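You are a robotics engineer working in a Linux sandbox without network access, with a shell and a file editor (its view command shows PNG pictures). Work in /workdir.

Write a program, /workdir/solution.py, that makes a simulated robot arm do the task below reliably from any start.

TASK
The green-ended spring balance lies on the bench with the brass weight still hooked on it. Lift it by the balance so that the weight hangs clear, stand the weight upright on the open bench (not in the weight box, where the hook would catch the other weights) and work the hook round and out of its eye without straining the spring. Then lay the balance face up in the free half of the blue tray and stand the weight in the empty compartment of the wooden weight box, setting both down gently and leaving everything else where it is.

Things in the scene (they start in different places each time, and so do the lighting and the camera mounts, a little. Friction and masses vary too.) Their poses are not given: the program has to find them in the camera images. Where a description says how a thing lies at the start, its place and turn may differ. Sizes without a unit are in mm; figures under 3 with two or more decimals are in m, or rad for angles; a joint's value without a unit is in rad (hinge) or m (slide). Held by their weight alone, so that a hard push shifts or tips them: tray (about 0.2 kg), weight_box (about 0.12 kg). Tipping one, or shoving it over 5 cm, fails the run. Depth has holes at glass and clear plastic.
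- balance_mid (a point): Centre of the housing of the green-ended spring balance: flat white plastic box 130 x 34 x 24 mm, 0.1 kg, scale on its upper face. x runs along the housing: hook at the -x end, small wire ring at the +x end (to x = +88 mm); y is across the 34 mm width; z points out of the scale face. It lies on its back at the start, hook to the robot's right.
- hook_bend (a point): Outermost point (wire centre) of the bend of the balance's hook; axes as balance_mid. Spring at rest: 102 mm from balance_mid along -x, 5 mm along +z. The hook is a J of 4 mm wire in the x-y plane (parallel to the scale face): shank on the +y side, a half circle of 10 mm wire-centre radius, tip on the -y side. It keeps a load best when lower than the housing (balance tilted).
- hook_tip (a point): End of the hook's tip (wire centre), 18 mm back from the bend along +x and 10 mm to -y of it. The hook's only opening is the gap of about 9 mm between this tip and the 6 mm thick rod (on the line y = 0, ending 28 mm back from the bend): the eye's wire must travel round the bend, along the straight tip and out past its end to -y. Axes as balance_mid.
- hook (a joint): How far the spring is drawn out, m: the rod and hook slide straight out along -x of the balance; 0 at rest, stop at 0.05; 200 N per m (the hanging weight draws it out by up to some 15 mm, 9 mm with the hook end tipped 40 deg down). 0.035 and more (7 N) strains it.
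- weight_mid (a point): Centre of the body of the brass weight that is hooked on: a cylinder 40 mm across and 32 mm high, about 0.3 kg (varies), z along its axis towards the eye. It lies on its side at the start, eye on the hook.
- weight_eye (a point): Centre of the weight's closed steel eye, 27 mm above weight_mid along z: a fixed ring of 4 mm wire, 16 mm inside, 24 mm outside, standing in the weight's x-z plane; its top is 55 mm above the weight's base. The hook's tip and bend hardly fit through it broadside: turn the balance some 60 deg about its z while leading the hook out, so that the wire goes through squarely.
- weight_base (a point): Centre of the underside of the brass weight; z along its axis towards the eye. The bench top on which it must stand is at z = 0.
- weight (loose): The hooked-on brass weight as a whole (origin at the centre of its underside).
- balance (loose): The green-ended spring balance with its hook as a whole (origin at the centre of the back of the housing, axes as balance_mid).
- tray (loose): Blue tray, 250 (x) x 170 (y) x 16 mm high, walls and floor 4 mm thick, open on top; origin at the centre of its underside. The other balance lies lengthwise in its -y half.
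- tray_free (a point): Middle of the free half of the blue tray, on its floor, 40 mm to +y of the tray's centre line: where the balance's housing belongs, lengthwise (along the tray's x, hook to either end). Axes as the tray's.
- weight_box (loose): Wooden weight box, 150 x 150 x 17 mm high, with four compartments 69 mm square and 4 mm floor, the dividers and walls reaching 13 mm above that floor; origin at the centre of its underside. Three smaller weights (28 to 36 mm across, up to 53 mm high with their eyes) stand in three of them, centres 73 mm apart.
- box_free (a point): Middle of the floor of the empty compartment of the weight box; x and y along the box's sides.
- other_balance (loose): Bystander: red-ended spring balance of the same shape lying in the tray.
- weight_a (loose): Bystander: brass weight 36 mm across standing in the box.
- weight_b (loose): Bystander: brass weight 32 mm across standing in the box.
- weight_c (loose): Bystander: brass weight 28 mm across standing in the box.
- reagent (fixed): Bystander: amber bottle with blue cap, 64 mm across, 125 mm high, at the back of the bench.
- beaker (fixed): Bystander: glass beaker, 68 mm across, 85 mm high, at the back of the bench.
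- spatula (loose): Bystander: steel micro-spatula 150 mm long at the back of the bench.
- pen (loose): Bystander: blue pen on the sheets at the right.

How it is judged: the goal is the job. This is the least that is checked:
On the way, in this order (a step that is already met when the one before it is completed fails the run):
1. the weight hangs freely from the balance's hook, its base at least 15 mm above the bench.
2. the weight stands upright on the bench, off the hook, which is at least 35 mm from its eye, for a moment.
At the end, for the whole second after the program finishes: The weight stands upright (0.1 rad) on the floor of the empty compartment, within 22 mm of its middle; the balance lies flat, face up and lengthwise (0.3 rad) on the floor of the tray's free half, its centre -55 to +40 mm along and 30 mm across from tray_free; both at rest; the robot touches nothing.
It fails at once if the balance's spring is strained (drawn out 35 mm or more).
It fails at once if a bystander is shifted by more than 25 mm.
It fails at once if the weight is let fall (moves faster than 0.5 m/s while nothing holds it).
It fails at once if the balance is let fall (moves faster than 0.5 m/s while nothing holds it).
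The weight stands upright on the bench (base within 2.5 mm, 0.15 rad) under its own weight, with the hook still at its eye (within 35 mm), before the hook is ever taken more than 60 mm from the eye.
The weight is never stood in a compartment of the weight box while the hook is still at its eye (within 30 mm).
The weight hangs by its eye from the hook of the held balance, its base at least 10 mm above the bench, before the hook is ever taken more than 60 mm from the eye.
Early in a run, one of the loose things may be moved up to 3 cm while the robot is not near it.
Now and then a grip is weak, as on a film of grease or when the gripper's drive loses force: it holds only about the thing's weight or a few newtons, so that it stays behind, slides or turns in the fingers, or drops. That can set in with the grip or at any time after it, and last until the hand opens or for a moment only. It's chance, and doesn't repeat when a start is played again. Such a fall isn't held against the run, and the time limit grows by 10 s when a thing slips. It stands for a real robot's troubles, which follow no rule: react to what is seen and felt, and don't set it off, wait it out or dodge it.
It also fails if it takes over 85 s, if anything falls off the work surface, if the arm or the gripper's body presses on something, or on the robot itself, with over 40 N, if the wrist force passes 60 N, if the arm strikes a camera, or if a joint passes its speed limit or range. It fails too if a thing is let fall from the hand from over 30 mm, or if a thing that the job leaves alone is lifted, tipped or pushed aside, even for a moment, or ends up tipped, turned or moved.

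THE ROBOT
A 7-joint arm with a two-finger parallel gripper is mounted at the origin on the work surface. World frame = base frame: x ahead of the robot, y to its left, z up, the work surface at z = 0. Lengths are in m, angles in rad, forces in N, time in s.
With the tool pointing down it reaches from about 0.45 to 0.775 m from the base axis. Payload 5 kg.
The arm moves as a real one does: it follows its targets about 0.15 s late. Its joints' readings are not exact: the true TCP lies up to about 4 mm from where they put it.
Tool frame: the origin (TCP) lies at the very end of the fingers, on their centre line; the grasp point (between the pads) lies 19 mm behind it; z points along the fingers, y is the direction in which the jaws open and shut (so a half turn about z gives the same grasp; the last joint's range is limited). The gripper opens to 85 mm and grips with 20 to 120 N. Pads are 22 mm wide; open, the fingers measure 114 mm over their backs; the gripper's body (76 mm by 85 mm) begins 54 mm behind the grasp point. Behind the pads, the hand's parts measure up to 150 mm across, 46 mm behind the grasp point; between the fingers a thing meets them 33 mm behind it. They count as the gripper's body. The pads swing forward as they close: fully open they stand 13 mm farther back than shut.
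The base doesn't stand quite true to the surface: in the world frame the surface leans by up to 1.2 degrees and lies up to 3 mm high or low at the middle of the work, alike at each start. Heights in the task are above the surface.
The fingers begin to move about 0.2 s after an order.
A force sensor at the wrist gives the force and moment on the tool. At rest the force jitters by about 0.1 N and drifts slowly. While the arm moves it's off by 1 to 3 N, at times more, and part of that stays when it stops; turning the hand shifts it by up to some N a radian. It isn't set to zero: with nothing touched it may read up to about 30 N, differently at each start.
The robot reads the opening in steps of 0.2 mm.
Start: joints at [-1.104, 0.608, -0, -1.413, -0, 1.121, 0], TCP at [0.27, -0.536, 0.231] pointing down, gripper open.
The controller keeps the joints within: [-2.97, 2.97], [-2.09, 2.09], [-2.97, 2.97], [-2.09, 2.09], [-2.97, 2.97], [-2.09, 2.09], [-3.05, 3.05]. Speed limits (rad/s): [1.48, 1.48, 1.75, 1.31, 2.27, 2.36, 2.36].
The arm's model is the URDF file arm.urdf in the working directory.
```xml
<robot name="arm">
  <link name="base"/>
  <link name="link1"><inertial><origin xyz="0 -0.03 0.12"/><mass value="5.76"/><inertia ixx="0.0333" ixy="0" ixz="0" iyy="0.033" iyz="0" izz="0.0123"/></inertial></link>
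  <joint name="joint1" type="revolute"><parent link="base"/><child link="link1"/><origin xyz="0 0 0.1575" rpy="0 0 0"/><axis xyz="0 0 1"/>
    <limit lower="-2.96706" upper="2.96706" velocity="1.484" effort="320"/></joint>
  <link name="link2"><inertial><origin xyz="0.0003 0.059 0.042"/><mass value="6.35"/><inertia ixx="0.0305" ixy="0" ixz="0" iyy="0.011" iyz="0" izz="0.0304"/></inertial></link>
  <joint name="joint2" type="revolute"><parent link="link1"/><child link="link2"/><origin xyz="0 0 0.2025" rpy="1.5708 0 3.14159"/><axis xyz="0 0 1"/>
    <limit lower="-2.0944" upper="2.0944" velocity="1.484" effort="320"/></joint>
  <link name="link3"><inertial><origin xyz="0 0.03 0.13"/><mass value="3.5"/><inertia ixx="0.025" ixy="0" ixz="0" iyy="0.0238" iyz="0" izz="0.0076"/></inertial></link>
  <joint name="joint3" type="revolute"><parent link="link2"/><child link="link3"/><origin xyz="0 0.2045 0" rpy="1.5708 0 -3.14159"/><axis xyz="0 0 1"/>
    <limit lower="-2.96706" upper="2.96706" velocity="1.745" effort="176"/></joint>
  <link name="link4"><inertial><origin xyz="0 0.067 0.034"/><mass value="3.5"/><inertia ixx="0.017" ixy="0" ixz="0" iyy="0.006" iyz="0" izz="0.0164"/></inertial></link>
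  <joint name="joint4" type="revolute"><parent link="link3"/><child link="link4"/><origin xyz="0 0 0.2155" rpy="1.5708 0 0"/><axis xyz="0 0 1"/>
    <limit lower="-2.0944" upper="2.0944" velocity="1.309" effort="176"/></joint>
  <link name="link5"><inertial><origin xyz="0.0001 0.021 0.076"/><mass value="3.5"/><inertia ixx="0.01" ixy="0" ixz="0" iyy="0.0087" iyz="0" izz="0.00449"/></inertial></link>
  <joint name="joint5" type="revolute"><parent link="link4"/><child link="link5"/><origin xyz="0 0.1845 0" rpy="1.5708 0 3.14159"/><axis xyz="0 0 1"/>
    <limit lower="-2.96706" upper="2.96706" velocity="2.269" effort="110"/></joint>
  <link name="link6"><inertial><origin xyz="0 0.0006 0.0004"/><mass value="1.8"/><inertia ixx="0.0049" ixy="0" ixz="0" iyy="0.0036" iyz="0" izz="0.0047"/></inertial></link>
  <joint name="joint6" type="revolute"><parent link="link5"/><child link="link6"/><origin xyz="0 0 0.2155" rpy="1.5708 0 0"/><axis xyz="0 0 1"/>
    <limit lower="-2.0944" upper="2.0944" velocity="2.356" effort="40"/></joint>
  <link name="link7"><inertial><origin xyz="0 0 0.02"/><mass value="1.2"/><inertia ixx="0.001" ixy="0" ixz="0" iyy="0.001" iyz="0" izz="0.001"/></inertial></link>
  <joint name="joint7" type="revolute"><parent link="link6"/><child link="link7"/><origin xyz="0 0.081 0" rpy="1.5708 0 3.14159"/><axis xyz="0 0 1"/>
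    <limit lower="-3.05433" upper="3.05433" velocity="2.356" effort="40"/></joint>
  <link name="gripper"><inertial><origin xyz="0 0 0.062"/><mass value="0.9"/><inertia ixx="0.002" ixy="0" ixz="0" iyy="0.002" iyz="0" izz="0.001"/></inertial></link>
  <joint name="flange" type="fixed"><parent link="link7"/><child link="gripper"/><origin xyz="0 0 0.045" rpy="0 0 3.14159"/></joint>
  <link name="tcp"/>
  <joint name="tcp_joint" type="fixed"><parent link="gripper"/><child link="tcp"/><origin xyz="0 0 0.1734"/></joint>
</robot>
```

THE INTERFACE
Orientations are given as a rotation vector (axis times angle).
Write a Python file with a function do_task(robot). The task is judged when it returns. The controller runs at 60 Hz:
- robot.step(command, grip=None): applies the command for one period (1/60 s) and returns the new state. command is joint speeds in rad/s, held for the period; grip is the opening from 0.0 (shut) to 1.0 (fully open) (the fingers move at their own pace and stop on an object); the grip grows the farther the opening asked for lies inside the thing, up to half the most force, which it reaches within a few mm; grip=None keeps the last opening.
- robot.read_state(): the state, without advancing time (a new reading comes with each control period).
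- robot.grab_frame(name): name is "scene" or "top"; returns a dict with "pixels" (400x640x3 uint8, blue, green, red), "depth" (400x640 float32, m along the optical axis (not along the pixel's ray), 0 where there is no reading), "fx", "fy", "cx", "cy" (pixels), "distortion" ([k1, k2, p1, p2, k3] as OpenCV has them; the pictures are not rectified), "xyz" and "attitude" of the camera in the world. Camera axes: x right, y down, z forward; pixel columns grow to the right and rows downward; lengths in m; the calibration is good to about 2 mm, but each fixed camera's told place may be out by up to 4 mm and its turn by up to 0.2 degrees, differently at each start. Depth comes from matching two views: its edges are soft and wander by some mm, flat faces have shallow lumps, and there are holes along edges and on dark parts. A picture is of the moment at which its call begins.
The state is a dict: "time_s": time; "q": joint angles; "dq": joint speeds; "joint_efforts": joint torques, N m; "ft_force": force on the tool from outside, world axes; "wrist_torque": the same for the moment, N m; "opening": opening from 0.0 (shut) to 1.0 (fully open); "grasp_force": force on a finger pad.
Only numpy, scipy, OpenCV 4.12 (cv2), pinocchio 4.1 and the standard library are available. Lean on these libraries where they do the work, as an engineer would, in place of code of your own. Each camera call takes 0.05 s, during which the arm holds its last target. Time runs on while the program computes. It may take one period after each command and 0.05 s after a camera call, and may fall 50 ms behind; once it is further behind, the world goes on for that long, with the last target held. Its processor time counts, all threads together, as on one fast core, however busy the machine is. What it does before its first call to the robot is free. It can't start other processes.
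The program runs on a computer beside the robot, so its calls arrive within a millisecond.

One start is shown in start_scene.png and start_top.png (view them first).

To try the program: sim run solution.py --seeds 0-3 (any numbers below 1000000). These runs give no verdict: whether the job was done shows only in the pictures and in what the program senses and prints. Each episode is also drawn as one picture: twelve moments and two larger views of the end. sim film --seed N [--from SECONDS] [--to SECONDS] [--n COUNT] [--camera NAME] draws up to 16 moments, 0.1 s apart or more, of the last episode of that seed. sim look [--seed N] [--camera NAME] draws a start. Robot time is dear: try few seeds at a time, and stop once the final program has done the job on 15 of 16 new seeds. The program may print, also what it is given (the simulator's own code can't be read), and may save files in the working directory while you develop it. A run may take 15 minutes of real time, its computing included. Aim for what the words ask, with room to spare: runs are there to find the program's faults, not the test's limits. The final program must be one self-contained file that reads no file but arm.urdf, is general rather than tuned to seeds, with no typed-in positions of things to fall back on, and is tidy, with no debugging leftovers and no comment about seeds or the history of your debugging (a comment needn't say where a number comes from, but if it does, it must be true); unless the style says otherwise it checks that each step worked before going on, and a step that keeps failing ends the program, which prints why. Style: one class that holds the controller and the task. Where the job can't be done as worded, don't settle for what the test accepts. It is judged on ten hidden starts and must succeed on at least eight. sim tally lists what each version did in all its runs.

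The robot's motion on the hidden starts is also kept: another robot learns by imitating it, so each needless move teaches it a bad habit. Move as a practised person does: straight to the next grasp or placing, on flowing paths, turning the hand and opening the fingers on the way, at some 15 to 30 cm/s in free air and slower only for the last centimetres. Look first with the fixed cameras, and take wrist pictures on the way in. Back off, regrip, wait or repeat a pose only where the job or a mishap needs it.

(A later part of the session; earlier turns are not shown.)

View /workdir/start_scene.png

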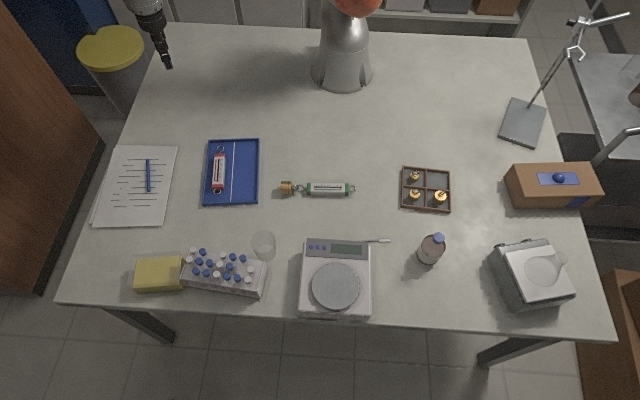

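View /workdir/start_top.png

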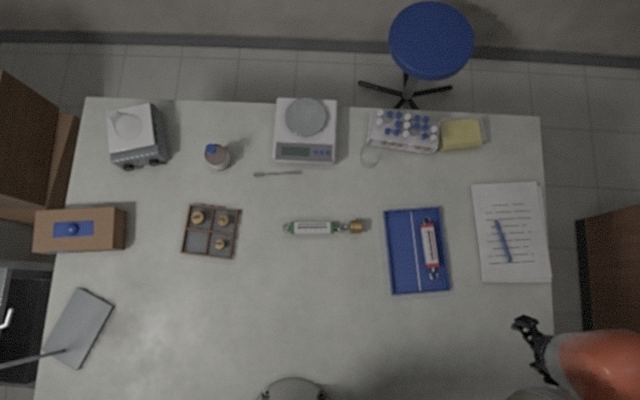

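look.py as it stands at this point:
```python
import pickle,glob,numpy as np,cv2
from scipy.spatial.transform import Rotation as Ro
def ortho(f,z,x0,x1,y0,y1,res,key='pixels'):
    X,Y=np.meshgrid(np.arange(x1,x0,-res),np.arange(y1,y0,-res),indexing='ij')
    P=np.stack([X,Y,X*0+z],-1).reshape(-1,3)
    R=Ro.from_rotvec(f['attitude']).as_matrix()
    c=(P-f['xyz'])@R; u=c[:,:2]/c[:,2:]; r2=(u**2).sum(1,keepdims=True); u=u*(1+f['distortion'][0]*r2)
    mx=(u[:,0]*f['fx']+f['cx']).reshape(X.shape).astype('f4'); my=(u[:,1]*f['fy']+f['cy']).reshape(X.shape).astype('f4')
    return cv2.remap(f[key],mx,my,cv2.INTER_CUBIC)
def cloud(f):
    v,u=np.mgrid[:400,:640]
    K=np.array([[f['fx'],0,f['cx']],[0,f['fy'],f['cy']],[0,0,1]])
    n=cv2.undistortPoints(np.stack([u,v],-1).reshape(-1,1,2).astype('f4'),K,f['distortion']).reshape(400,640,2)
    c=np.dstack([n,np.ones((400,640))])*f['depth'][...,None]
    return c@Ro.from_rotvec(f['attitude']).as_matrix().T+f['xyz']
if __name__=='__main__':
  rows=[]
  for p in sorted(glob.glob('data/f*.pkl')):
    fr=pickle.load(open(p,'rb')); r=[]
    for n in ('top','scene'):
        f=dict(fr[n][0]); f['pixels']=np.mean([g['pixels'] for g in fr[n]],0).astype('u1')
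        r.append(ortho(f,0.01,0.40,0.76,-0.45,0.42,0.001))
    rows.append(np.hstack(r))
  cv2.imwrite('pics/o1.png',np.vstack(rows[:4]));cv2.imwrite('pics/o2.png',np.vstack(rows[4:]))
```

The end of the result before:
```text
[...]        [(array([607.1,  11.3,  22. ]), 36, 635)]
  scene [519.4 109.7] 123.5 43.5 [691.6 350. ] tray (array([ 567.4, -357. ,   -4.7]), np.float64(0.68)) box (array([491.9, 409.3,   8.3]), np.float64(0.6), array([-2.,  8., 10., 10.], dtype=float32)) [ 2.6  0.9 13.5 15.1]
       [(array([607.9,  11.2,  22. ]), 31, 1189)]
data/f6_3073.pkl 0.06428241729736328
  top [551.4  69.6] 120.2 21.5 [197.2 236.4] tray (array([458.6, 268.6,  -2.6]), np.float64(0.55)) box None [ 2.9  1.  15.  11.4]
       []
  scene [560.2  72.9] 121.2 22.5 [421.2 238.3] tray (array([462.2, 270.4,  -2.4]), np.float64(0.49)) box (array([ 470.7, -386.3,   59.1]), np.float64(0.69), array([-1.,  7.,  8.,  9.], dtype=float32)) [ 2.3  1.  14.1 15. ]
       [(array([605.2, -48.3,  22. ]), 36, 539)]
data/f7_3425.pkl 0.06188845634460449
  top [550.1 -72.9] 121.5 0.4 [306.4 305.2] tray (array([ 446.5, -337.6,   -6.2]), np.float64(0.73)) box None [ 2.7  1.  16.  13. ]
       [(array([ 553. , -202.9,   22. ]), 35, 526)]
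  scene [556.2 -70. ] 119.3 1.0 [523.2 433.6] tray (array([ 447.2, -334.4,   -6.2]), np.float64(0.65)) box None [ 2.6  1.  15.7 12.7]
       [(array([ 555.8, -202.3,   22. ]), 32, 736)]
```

```bash
cd /workdir; cat > exp1.py <<'E'
exec(open('/workdir/core.py').read())
import pickle,os
class X(Core):
    log=[];shots=[]
    def step(s,q):
        Core.step(s,q); st=s.state; h=s.hand(np.array(st['q']))
        s.log.append(np.r_[st['time_s'],h.translation,st['ft_force'],st['wrist_torque'],st['opening'],st['grasp_force'],s.hand(s.q).translation,pin.log3(h.rotation)])
    def shot(s,tag,n=3):
        h=s.hand(np.array(s.state['q']))
        s.shots.append((tag,s.state['time_s'],h.homogeneous,{c:[s.robot.grab_frame(c) for i in range(n if c=='scene' else 1)] for c in('scene','top')})); print(tag,s.state['time_s'])
def do_task(robot):
    c=X(robot); c.calibrate()
    e=[]
    for n in('top','scene'):
        x=sorted(c.find_balance(c.view(n))[0],key=lambda p:p[1]); e.append(x)
    e=np.mean(e,0); mid=e.mean(0)*[1,1,0]; d=e[1]-e[0]; yaw=np.arctan2(d[1],d[0]); u=heading(yaw)
    G=-0.030; c.carry([0,0,0]); c.opening=0.06
    g=mid+G*u
    c.move(([*(g+.08*UP),yaw],.28),([*(g+.03*UP),yaw],.15))
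    c.wait(.5)
    c.move(([*(g+.005*UP),yaw],.05))
    c.opening=0.02; c.wait(1.2); c.shot('grip')
    c.carry([-0.102-G,0,0.012]); h=c.pose[:3].copy(); T=np.radians(30)
    c.move(([*(h+0.012*UP),yaw,T*.6],.06),([*(h+0.030*UP-0.02*u),yaw,T],.06),([*(h+0.045*UP-0.025*u),yaw,T],.05),([*(h+0.075*UP-0.025*u),yaw,T],.08))
    for i in range(4): c.wait(.2); c.shot('hang',1)
    c.wait(1); c.shot('hang')
    b=h-0.025*u; b[2]=0
    c.move(([*(b+.066*UP),yaw,T],.08),([*(b+.043*UP),yaw,T],.012)); c.wait(1); c.shot('down')
    pickle.dump((np.array(c.log),c.shots,c.bench.homogeneous,yaw),open('data/e.pkl','wb'))
E
cat > plot.py <<'E'
import numpy as np,cv2
def plot(t,series,path,W=1600,H=170):
    out=[]
    for name,Y in series:
        Y=np.array(Y).reshape(len(t),-1); im=np.full((H,W,3),255,'u1'); lo,hi=Y.min(),Y.max()+1e-9
        for s in np.arange(np.ceil(t[0]),t[-1]):
            x=int((s-t[0])/(t[-1]-t[0])*(W-1)); cv2.line(im,(x,0),(x,H),(220,220,220)); cv2.putText(im,'%d'%s,(x,H-3),0,.4,(0,0,0))
        for k,y in enumerate(Y.T):
            cv2.polylines(im,[np.c_[(t-t[0])/(t[-1]-t[0])*(W-1),(H-5)-(y-lo)/(hi-lo)*(H-10)].astype('i4')],False,[(0,0,255),(0,160,0),(255,0,0),(0,0,0)][k%4])
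        cv2.putText(im,'%s  %.3f .. %.3f'%(name,lo,hi),(5,14),0,.5,(0,0,0)); im[-1]=0; out.append(im)
    cv2.imwrite(path,np.vstack(out))
E
cat > v1.py <<'E'
import pickle;from plot import *;from look import *
L,shots,B,yaw=pickle.load(open('data/e.pkl','rb'))
plot(L[:,0],[('z',L[:,[3,14]]),('err',L[:,1:4]-L[:,12:15]),('Fxy',L[:,4:6]-L[0,4:6]),('Fz',L[:,6]-L[0,6]),('M',L[:,7:10]-L[0,7:10]),('open',L[:,10]*85),('gf',L[:,11])],'pics/p.png')
r=[]
for tag,t,h,fr in shots:
    f=fr['scene'][0]; p=(B@h@[-.072,0,-.012,1])[:3]; c=(p-f['xyz'])@Ro.from_rotvec(f['attitude']).as_matrix(); u=c[:2]/c[2]*f['fx']+[f['cx'],f['cy']]
    im=np.mean([g['pixels'] for g in fr['scene']],0).astype('u1')
    r.append(cv2.resize(cv2.getRectSubPix(im,(56,56),(float(round(u[0])+8.5),float(round(u[1])+.5))),None,fx=8,fy=8,interpolation=cv2.INTER_CUBIC))
while len(r)%4: r.append(r[0]*0)
cv2.imwrite('pics/s.png',np.vstack([np.hstack(r[i:i+4]) for i in range(0,len(r),4)]))
E
sim run exp1.py --seeds 7; python3 v1.py
```

View /workdir/pics/p.png

View /workdir/pics/s.png

```text
seed 7: ran (15.85 s)
  peaks (forces smoothed over 0.04 s; joint_speed as a share of its limit): {'wrist_N': 12.48, 'joint_speed': 0.4}
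  printed:
    grip 5.3667
    hang 8.5667
    hang 8.8667
    hang 9.1667
    hang 9.4667
    hang 10.5667
    down 14.35
seed 7 drawn, picture: /workdir/pics/film_10_7.png
1 run
```

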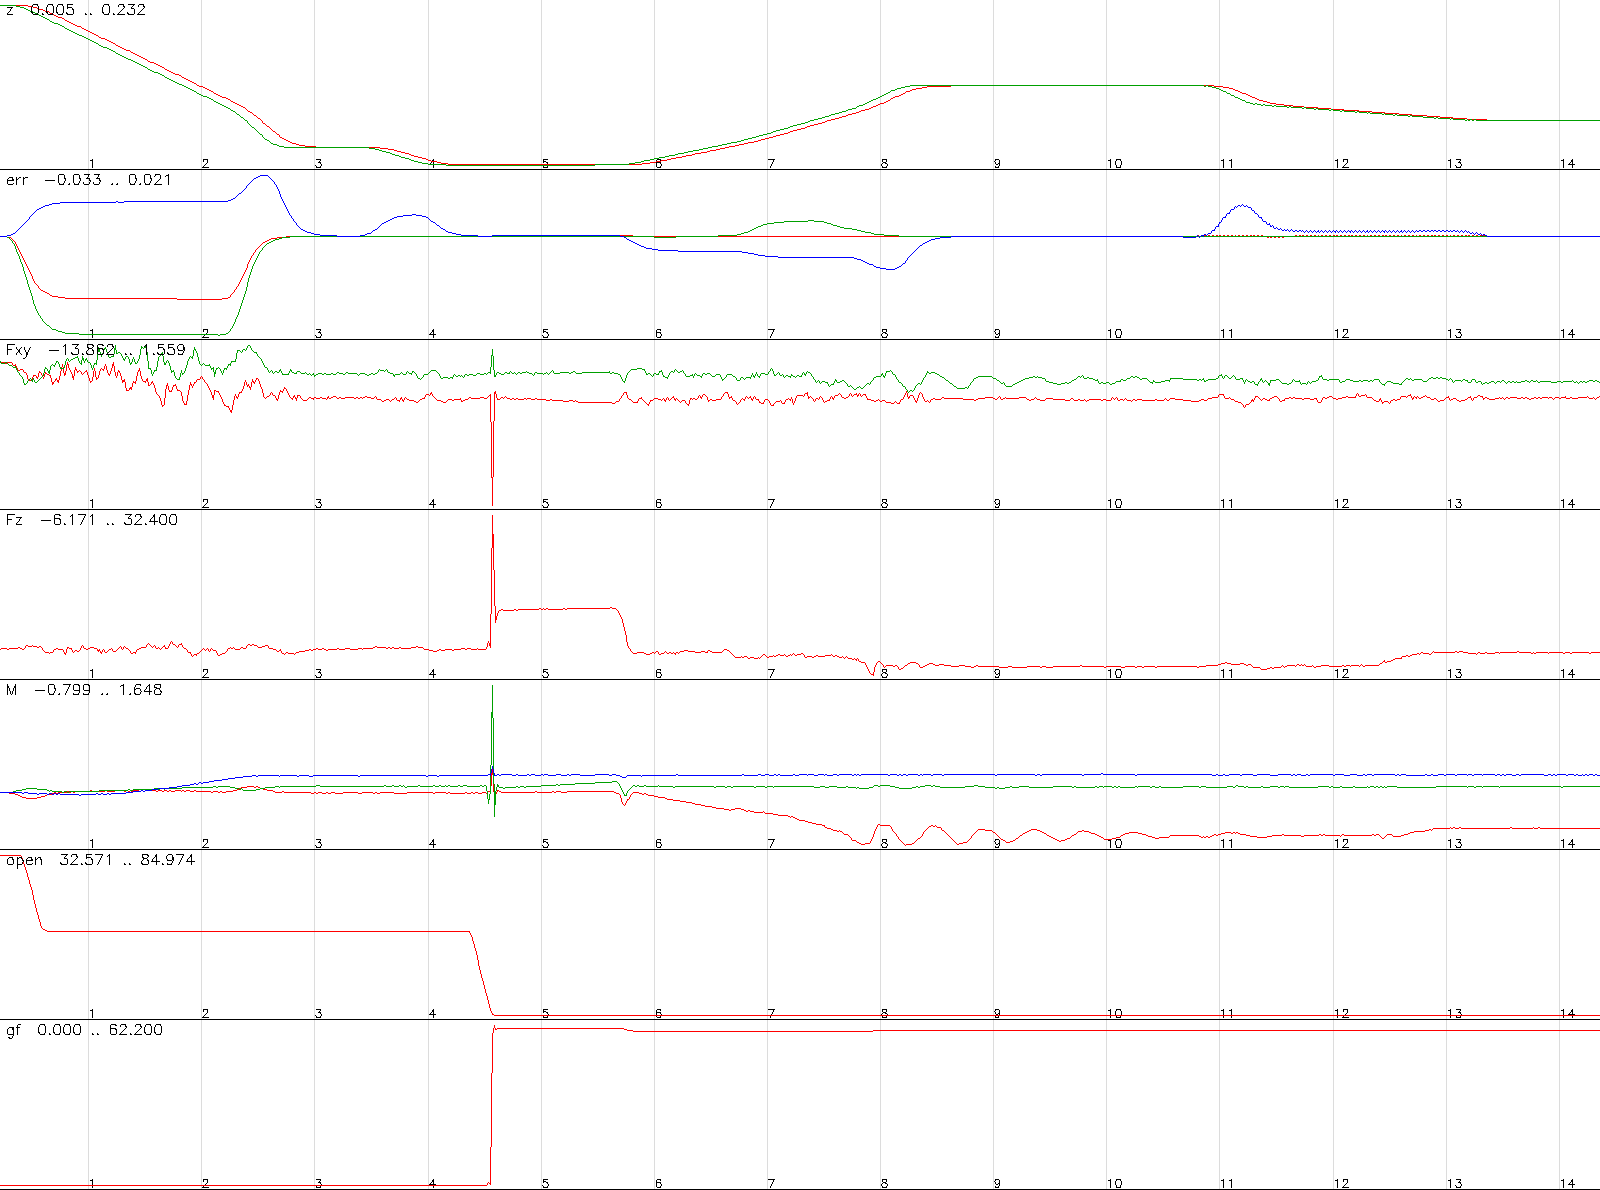

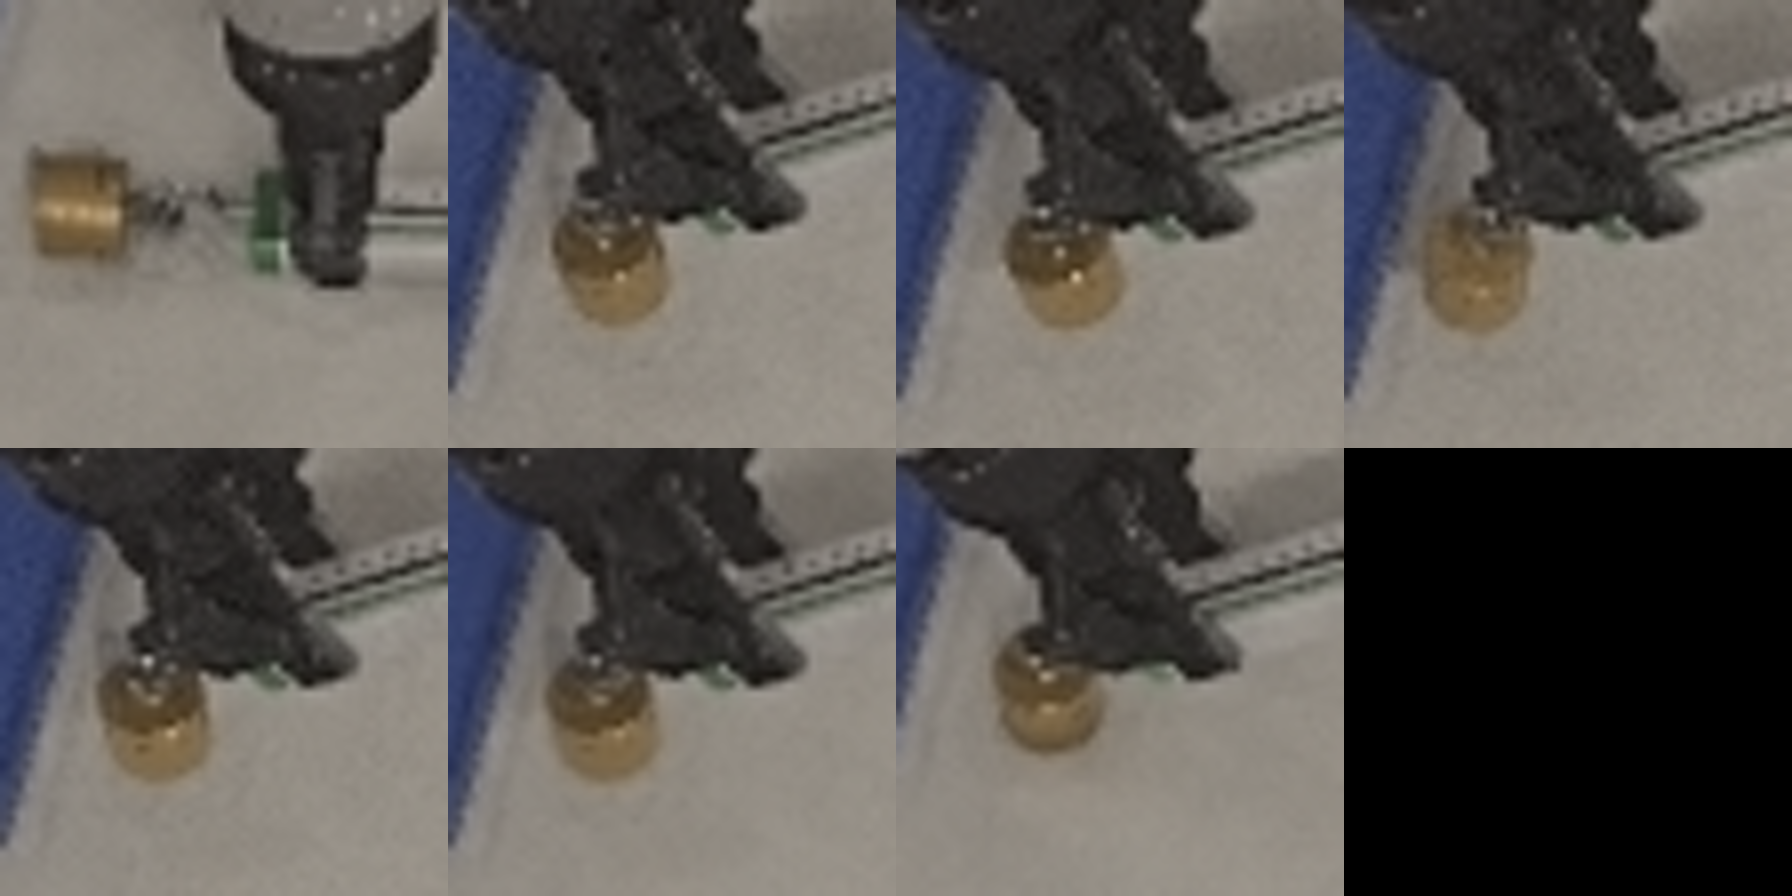

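```bash
cd /workdir; cat > v2.py <<'E'
import pickle;from plot import *
L,shots,B,yaw=pickle.load(open('data/e.pkl','rb'))
m=L[:,0]>5.9; M=L[m]
plot(M[:,0],[('z',M[:,[3,14]]),('Fxy',M[:,4:6]-M[0,4:6]),('Fz',M[:,6]-M[0,6]),('Mx',M[:,7]-M[0,7]),('Myz',M[:,8:10]-M[0,8:10])],'pics/p.png',H=220)
a=L[(L[:,0]>11.7)&(L[:,0]<12.3)].mean(0);b=L[L[:,0]>13].mean(0);print((a-b)[4:10],L[L[:,0]>13.6].std(0)[4:10])
E
python3 v2.py
cat > geo.py <<'E'
import numpy as np
from scipy.spatial.transform import Rotation as Ro
from scipy.optimize import minimize
# balance frame, mm, origin at the centre of the bend's arc (-92,0,5)
a=np.linspace(-np.pi/2,np.pi/2,17)
wire=np.vstack([np.linspace([8,-10,0],[0,-10,0],6)[:-1],np.c_[-10*np.cos(a),10*np.sin(a),0*a],np.linspace([0,10,0],[8,10,0],5)[1:],np.linspace([8,10,0],[18,0,0],8)[1:]])
rod=np.linspace([18,0,0],[27,0,0],5)
box=np.vstack([np.linspace([27,-17,z],[27,17,z],12) for z in(-17,-5,7)]+[np.linspace([27,-17,z],[70,-17,z],12) for z in(-17,-5,7)])
P=np.vstack([wire,rod,box]); r=np.r_[[2]*len(wire),[3]*len(rod),[0]*len(box)]
def att(y,t,ro): return Ro.from_euler('ZYX',np.c_[y,-t,ro],degrees=True).as_matrix()
def clear(poses,errs,detail=False):
    R=att(*poses[:,3:].T); out=[]
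    for dx,psi,cx,cy,dz in errs:
        Q=np.einsum('nij,pj->npi',R,P+[dx,0,0])+poses[:,None,:3]-R[0]@[dx,0,0]+[cx,cy,dz]
        c,s=np.cos(np.radians(psi)),np.sin(np.radians(psi)); u=Q[...,0]*c+Q[...,1]*s; v=-Q[...,0]*s+Q[...,1]*c
        ring=np.hypot(np.hypot(u,Q[...,2]-43)-10,v)-2-r
        a=np.hypot(u,v)-20; b=Q[...,2]-32; body=np.hypot(np.maximum(a,0),np.maximum(b,0))+np.minimum(np.maximum(a,b),0)-r
        out.append(np.minimum(ring,body).min(1))
    return np.array(out)
def dense(W,n=8): return np.vstack([np.linspace(W[i],W[i+1],n,endpoint=False) for i in range(len(W)-1)]+[W[-1:]])
if __name__=='__main__':
  np.set_printoptions(suppress=True,precision=1,linewidth=200)
  rng=np.random.default_rng(0); E=rng.normal(size=(24,5))*[3,15,1.2,1.2,1.0]; E=np.vstack([E,-E]); T=rng.normal(size=(400,5))*[3,15,1.2,1.2,1.0]
  import sys
  tilt=float(sys.argv[1]); maxyaw=float(sys.argv[2]); maxroll=float(sys.argv[3])
  W0=np.array([10*np.cos(np.radians(tilt)),0,44+10*np.sin(np.radians(tilt)),0,tilt,0])
  def wp(A,yaw,z):
      R=att([yaw],np.array([tilt]),[0])[0]; p=np.array([10,0,0])-R@[*A,0]; return [p[0],p[1],z,yaw,tilt,0]
  W=np.array([wp((0,0),-maxyaw*.6,46),wp((7,1),-maxyaw,45),wp((12,-5),-maxyaw,43),wp((16,-14),-maxyaw,42)])
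  def cost(x):
      V=np.vstack([W0,x.reshape(-1,6)]); c=clear(dense(V,6),E)
      R=att(*V[-1:,3:].T)[0]; A=R.T@(np.array([10,0,43])-V[-1,:3])
      return np.mean(np.log(np.sum(np.exp(-c*1.0),1)))+0.3*max(0,A[1]+15)**2+0.002*np.sum(np.diff(V[:,:3],axis=0)**2)+0.0002*np.sum(np.diff(V[:,3:],axis=0)**2)
  b=[(None,None)]*3+[(-maxyaw,0),(tilt,tilt),(-maxroll,maxroll)]
  sc=np.tile([1,1,1,5,5,5],len(W))
  b=[(None,None) if l is None else (l/5,h/5) for l,h in b]
  res=minimize(lambda x:cost(x*sc),W.ravel()/sc,bounds=b*len(W),method='L-BFGS-B',options=dict(maxiter=50,eps=1e-3))
  V=np.vstack([W0,(res.x*sc).reshape(-1,6)]); print(sys.argv[1:],res.fun);print(V)
  for v in V: R=att(*v[None,3:].T)[0]; print('  A in hook',R.T@(np.array([10,0,43])-v[:3]))
  print('nominal',clear(dense(V,4),[[0]*5])[0]); print('pct',np.percentile(clear(dense(V),T).min(1),[2,10,50,90]))
E
export OMP_NUM_THREADS=1; for a in "20 60 0" "30 60 0" "40 60 0" "30 80 0"; do python3 geo.py $a > "/tmp/g_$a" & done; wait; for a in "25 60 30" "30 45 0" "25 70 0" "20 80 0"; do python3 geo.py $a > "/tmp/g_$a" & done; wait; cat /tmp/g_*
```

View /workdir/pics/p.png

```text
[ 1.15504011e-02  8.46404038e-02 -3.18942689e+00 -1.07601318e-01
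 -7.32661649e-03 -5.77916283e-05] [0.06159869 0.06488143 0.06852819 0.00310143 0.00306135 0.0037178 ]
['20', '60', '0'] 1.7396787548762573
[[  9.4   0.   47.4   0.   20.    0. ]
 [  8.4   0.6  45.7 -31.1  20.   -0. ]
 [  7.1   6.5  42.1 -57.4  20.   -0. ]
 [  5.4  19.8  42.8 -49.1  20.   -0. ]
 [  6.3  23.6  44.9 -42.2  20.   -0. ]]
  A in hook [-0.9  0.  -4.4]
  A in hook [ 0.7  0.3 -3.1]
  A in hook [ 6.9 -1.  -1.6]
  A in hook [17.  -9.4 -6. ]
  A in hook [ 16.9 -15.   -8.2]
nominal [5.  5.3 5.4 5.1 4.8 4.4 4.  3.8 3.8 2.9 2.3 3.1 4.1 4.6 5.1 5.7 6.2]
pct [-2.2 -1.2  0.9  2.1]
['20', '80', '0'] 1.7396091346210438
[[  9.4   0.   47.4   0.   20.    0. ]
 [  8.4   0.6  45.7 -30.8  20.   -0. ]
 [  7.1   6.4  42.1 -57.1  20.   -0. ]
 [  5.3  19.7  42.8 -48.8  20.   -0. ]
 [  6.1  23.6  44.9 -41.9  20.   -0. ]]
  A in hook [-0.9  0.  -4.4]
  A in hook [ 0.7  0.3 -3.1]
  A in hook [ 6.8 -1.  -1.6]
  A in hook [17.  -9.4 -6. ]
  A in hook [ 16.9 -15.   -8.2]
nominal [5.  5.3 5.4 5.1 4.8 4.4 4.  3.8 3.8 2.9 2.3 3.1 4.1 4.6 5.1 5.6 6.2]
pct [-2.2 -1.2  0.9  2.1]
['25', '60', '30'] 1.6780559471347103
[[  9.1   0.   48.2   0.   25.    0. ]
 [  8.    0.5  47.4 -29.9  25.    9.7]
 [  6.5   5.3  45.2 -57.3  25.   17.6]
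 [  3.9  19.3  44.3 -49.4  25.   18.6]
 [  4.1  22.8  45.8 -44.4  25.   17.9]]
  A in hook [-1.4  0.  -5.1]
  A in hook [-0.  -0.3 -4.9]
  A in hook [ 4.9 -1.4 -4.5]
  A in hook [ 16.3 -10.4  -6.1]
  A in hook [ 17.1 -15.   -6.8]
nominal [5.  5.2 5.3 5.2 5.1 4.7 4.2 3.8 3.5 3.1 2.5 2.9 4.7 5.  5.4 5.8 6.2]
pct [-1.9 -1.   1.   2.1]
['25', '70', '0'] 1.772574348163463
[[  9.1   0.   48.2   0.   25.    0. ]
 [  8.2   0.6  46.4 -29.5  25.   -0. ]
 [  7.1   5.8  42.3 -57.1  25.   -0. ]
 [  5.8  19.7  41.7 -50.4  25.   -0. ]
 [  7.   23.6  43.  -43.5  25.   -0. ]]
  A in hook [-1.4  0.  -5.1]
  A in hook [ 0.2  0.4 -3.9]
  A in hook [ 6.1 -0.7 -2.1]
  A in hook [16.8 -9.3 -6.4]
  A in hook [ 16.7 -15.   -7.8]
nominal [5.  5.4 5.5 5.2 4.9 4.4 3.9 3.7 3.6 2.7 2.4 3.1 4.5 5.1 5.5 6.  6.5]
pct [-2.2 -1.1  0.9  2. ]
['30', '45', '0'] 2.0040543268896394
[[  8.7   0.   49.    0.   30.    0. ]
 [  8.1   0.7  47.6 -22.2  30.   -0. ]
 [  6.9   3.9  43.5 -45.   30.   -0. ]
 [  3.2  18.1  41.6 -45.   30.   -0. ]
 [  4.4  23.   43.8 -37.   30.   -0. ]]
  A in hook [-1.8  0.  -5.9]
  A in hook [-0.6  0.  -5. ]
  A in hook [ 4.  -0.5 -2.9]
  A in hook [15.9 -8.  -7.6]
  A in hook [ 15.5 -15.   -9.9]
nominal [5.  5.3 5.4 5.4 5.3 4.7 3.9 3.3 2.9 2.4 1.5 2.8 3.3 4.1 4.8 5.6 6.4]
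pct [-2.1 -1.3  0.4  1.6]
['30', '60', '0'] 1.9188972829290174
[[  8.7   0.   49.    0.   30.    0. ]
 [  8.    0.5  47.  -29.5  30.   -0. ]
 [  7.    6.3  42.2 -58.   30.   -0. ]
 [  6.4  20.1  42.1 -53.6  30.   -0. ]
 [  8.1  23.6  43.5 -46.   30.   -0. ]]
  A in hook [-1.8  0.  -5.9]
  A in hook [-0.2  0.5 -4.5]
  A in hook [ 6.5 -0.8 -2.8]
  A in hook [16.3 -9.  -8.4]
  A in hook [ 15.6 -15.   -9.6]
nominal [5.  5.4 5.6 5.3 5.  4.3 3.8 3.5 3.2 2.3 2.4 3.5 4.6 5.1 5.6 6.1 6.6]
pct [-2.2 -1.1  0.7  1.9]
['30', '80', '0'] 1.9188892746270683
[[  8.7   0.   49.    0.   30.    0. ]
 [  8.    0.5  47.  -29.5  30.   -0. ]
 [  7.    6.3  42.2 -58.   30.   -0. ]
 [  6.4  20.1  42.2 -53.7  30.   -0. ]
 [  8.1  23.6  43.6 -46.   30.   -0. ]]
  A in hook [-1.8  0.  -5.9]
  A in hook [-0.2  0.5 -4.5]
  A in hook [ 6.4 -0.8 -2.8]
  A in hook [16.3 -9.  -8.4]
  A in hook [ 15.5 -15.   -9.6]
nominal [5.  5.4 5.6 5.3 5.  4.3 3.8 3.5 3.2 2.3 2.4 3.5 4.6 5.1 5.6 6.1 6.6]
pct [-2.2 -1.1  0.7  1.9]
['40', '60', '0'] 2.401923215586209
[[  7.7   0.   50.4   0.   40.    0. ]
 [  7.3   0.6  48.3 -26.9  40.   -0. ]
 [  6.4   6.1  42.5 -55.5  40.   -0. ]
 [  5.8  20.4  42.9 -58.2  40.   -0. ]
 [  8.6  23.7  44.3 -47.5  40.   -0. ]]
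  A in hook [-3.   0.  -7.2]
  A in hook [-1.4  0.7 -5.7]
  A in hook [ 5.7 -0.5 -4.2]
  A in hook [ 15.   -7.2 -12.4]
  A in hook [ 13.3 -15.  -12.8]
nominal [5.  5.4 5.6 5.4 5.1 4.1 3.3 2.9 2.1 1.2 1.7 2.9 4.3 4.8 5.3 5.8 6.3]
pct [-2.3 -1.4  0.1  1.1]
```

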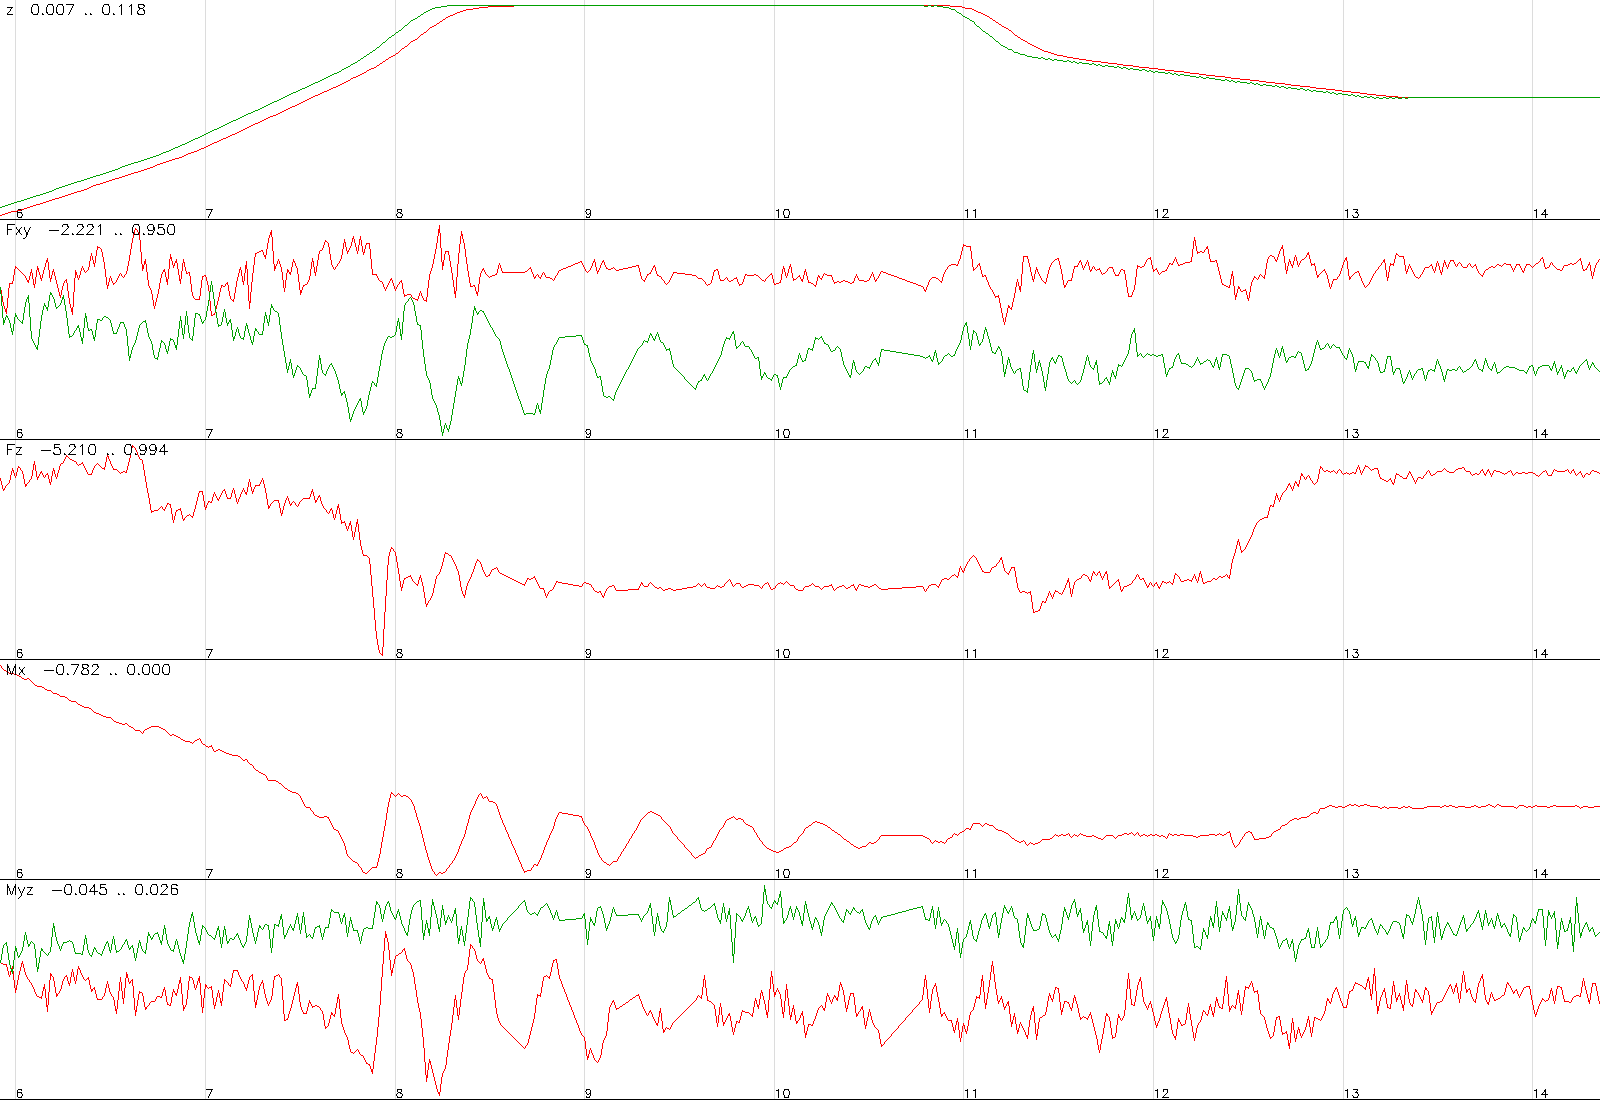

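```bash
cd /workdir; cat > g2.py <<'E'
from geo import *
np.set_printoptions(suppress=True,precision=1,linewidth=200)
rng=np.random.default_rng(0); S=[3,15,1.3,1.3,1.0]; E=rng.normal(size=(40,5))*S; E=np.vstack([E,-E]); T=rng.normal(size=(400,5))*S
W0=np.array([8.7,0,50,0,30,0])
def mk(x):
    y,t=x[0]*5,x[1]*5
    return np.vstack([W0,[*x[2:5],y/2,(30+t)/2,0],[*x[5:8],y,t,0],[*x[8:11],y,t,0],[x[11],36,x[12],y,t,0]])
def cost(x):
    V=mk(x); return np.mean(np.log(np.sum(np.exp(-clear(dense(V,6),E)),1)))+0.001*np.sum(np.diff(V[:,:3],axis=0)**2)
r=minimize(cost,[-11,4.4,8.3,.6,46,7.1,6.2,42,5.5,19,42,6,46],method='L-BFGS-B',bounds=[(None,None),(4,6)]+[(None,None)]*11,options=dict(maxiter=40,eps=1e-3))
V=mk(r.x);print(V);print(clear(dense(V,4),[[0]*5])[0],np.percentile(clear(dense(V),T).min(1),[2,10,50,90]))
for i,n in enumerate('dx psi cx cy dz'.split()):
    k=np.linspace(-3,3,7)*S[i]; print(n,k,clear(dense(V),np.eye(5)[i]*k[:,None]).min(1))
E
OMP_NUM_THREADS=1 python3 g2.py; python3 -c "
import pickle,numpy as np
from look import *
L=pickle.load(open('data/e.pkl','rb'))[0];m=L[:,0]>11.6;print(L[m][:14,[0,3,14]])
f=pickle.load(open('data/f2_1665.pkl','rb'))['top'][0];P=cloud(f)
for x in np.arange(.7,.9,.02):
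  m=(abs(P[...,0]-x)<.01)&(abs(P[...,1])<.05)&(f['depth']>0);print(round(x,2),np.median(P[m][:,2]))"
```

```text
[[  8.7   0.   50.    0.   30.    0. ]
 [  8.1   0.4  46.1 -30.5  25.5   0. ]
 [  6.8   8.2  41.6 -61.   20.9   0. ]
 [ 11.2  24.3  44.5 -61.   20.9   0. ]
 [ 18.7  36.   48.5 -61.   20.9   0. ]]
[4.  4.7 5.2 5.1 4.7 4.1 3.8 3.9 3.1 2.4 3.1 5.6 5.1 3.8 3.9 5.7 7.1] [-2.3 -1.5  0.7  2. ]
dx [-9. -6. -3.  0.  3.  6.  9.] [-2.1 -0.2  1.7  2.4  1.9 -0.1 -1.8]
psi [-45. -30. -15.   0.  15.  30.  45.] [-2.2  0.2  2.   2.4  1.6  0.2 -1.8]
cx [-3.9 -2.6 -1.3  0.   1.3  2.6  3.9] [-0.9  0.2  1.3  2.4  1.5  0.3 -0.9]
cy [-3.9 -2.6 -1.3  0.   1.3  2.6  3.9] [1.3 1.6 2.  2.4 2.1 1.7 1.2]
dz [-3. -2. -1.  0.  1.  2.  3.] [1.1 1.9 2.2 2.4 1.8 1.1 0.2]
[[11.6167      0.08921782  0.08759554]
 [11.6333      0.08897066  0.08681997]
 [11.65        0.08872672  0.0871955 ]
 [11.6667      0.0884961   0.08642001]
 [11.6833      0.08826632  0.08679546]
 [11.7         0.08804396  0.08602005]
 [11.7167      0.08782337  0.08639541]
 [11.7333      0.08761353  0.08562009]
 [11.75        0.08739376  0.08599537]
 [11.7667      0.08718311  0.08522014]
 [11.7833      0.08696635  0.08559533]
 [11.8         0.08676067  0.08482018]
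 [11.8167      0.08655484  0.08519529]
 [11.8333      0.0863503   0.08442022]]
0.7 -0.00017005333423281144
0.72 -0.0011299761061879243
0.74 0.002042932802498232
0.76 0.05808860649013525
0.78 0.06194003807529114
0.8 0.05832977647045823
0.82 0.057918858596215594
0.84 0.06909122276636248
0.86 0.07056672985711665
0.88 0.07195891211813132
0.9 0.07202019644582924
```

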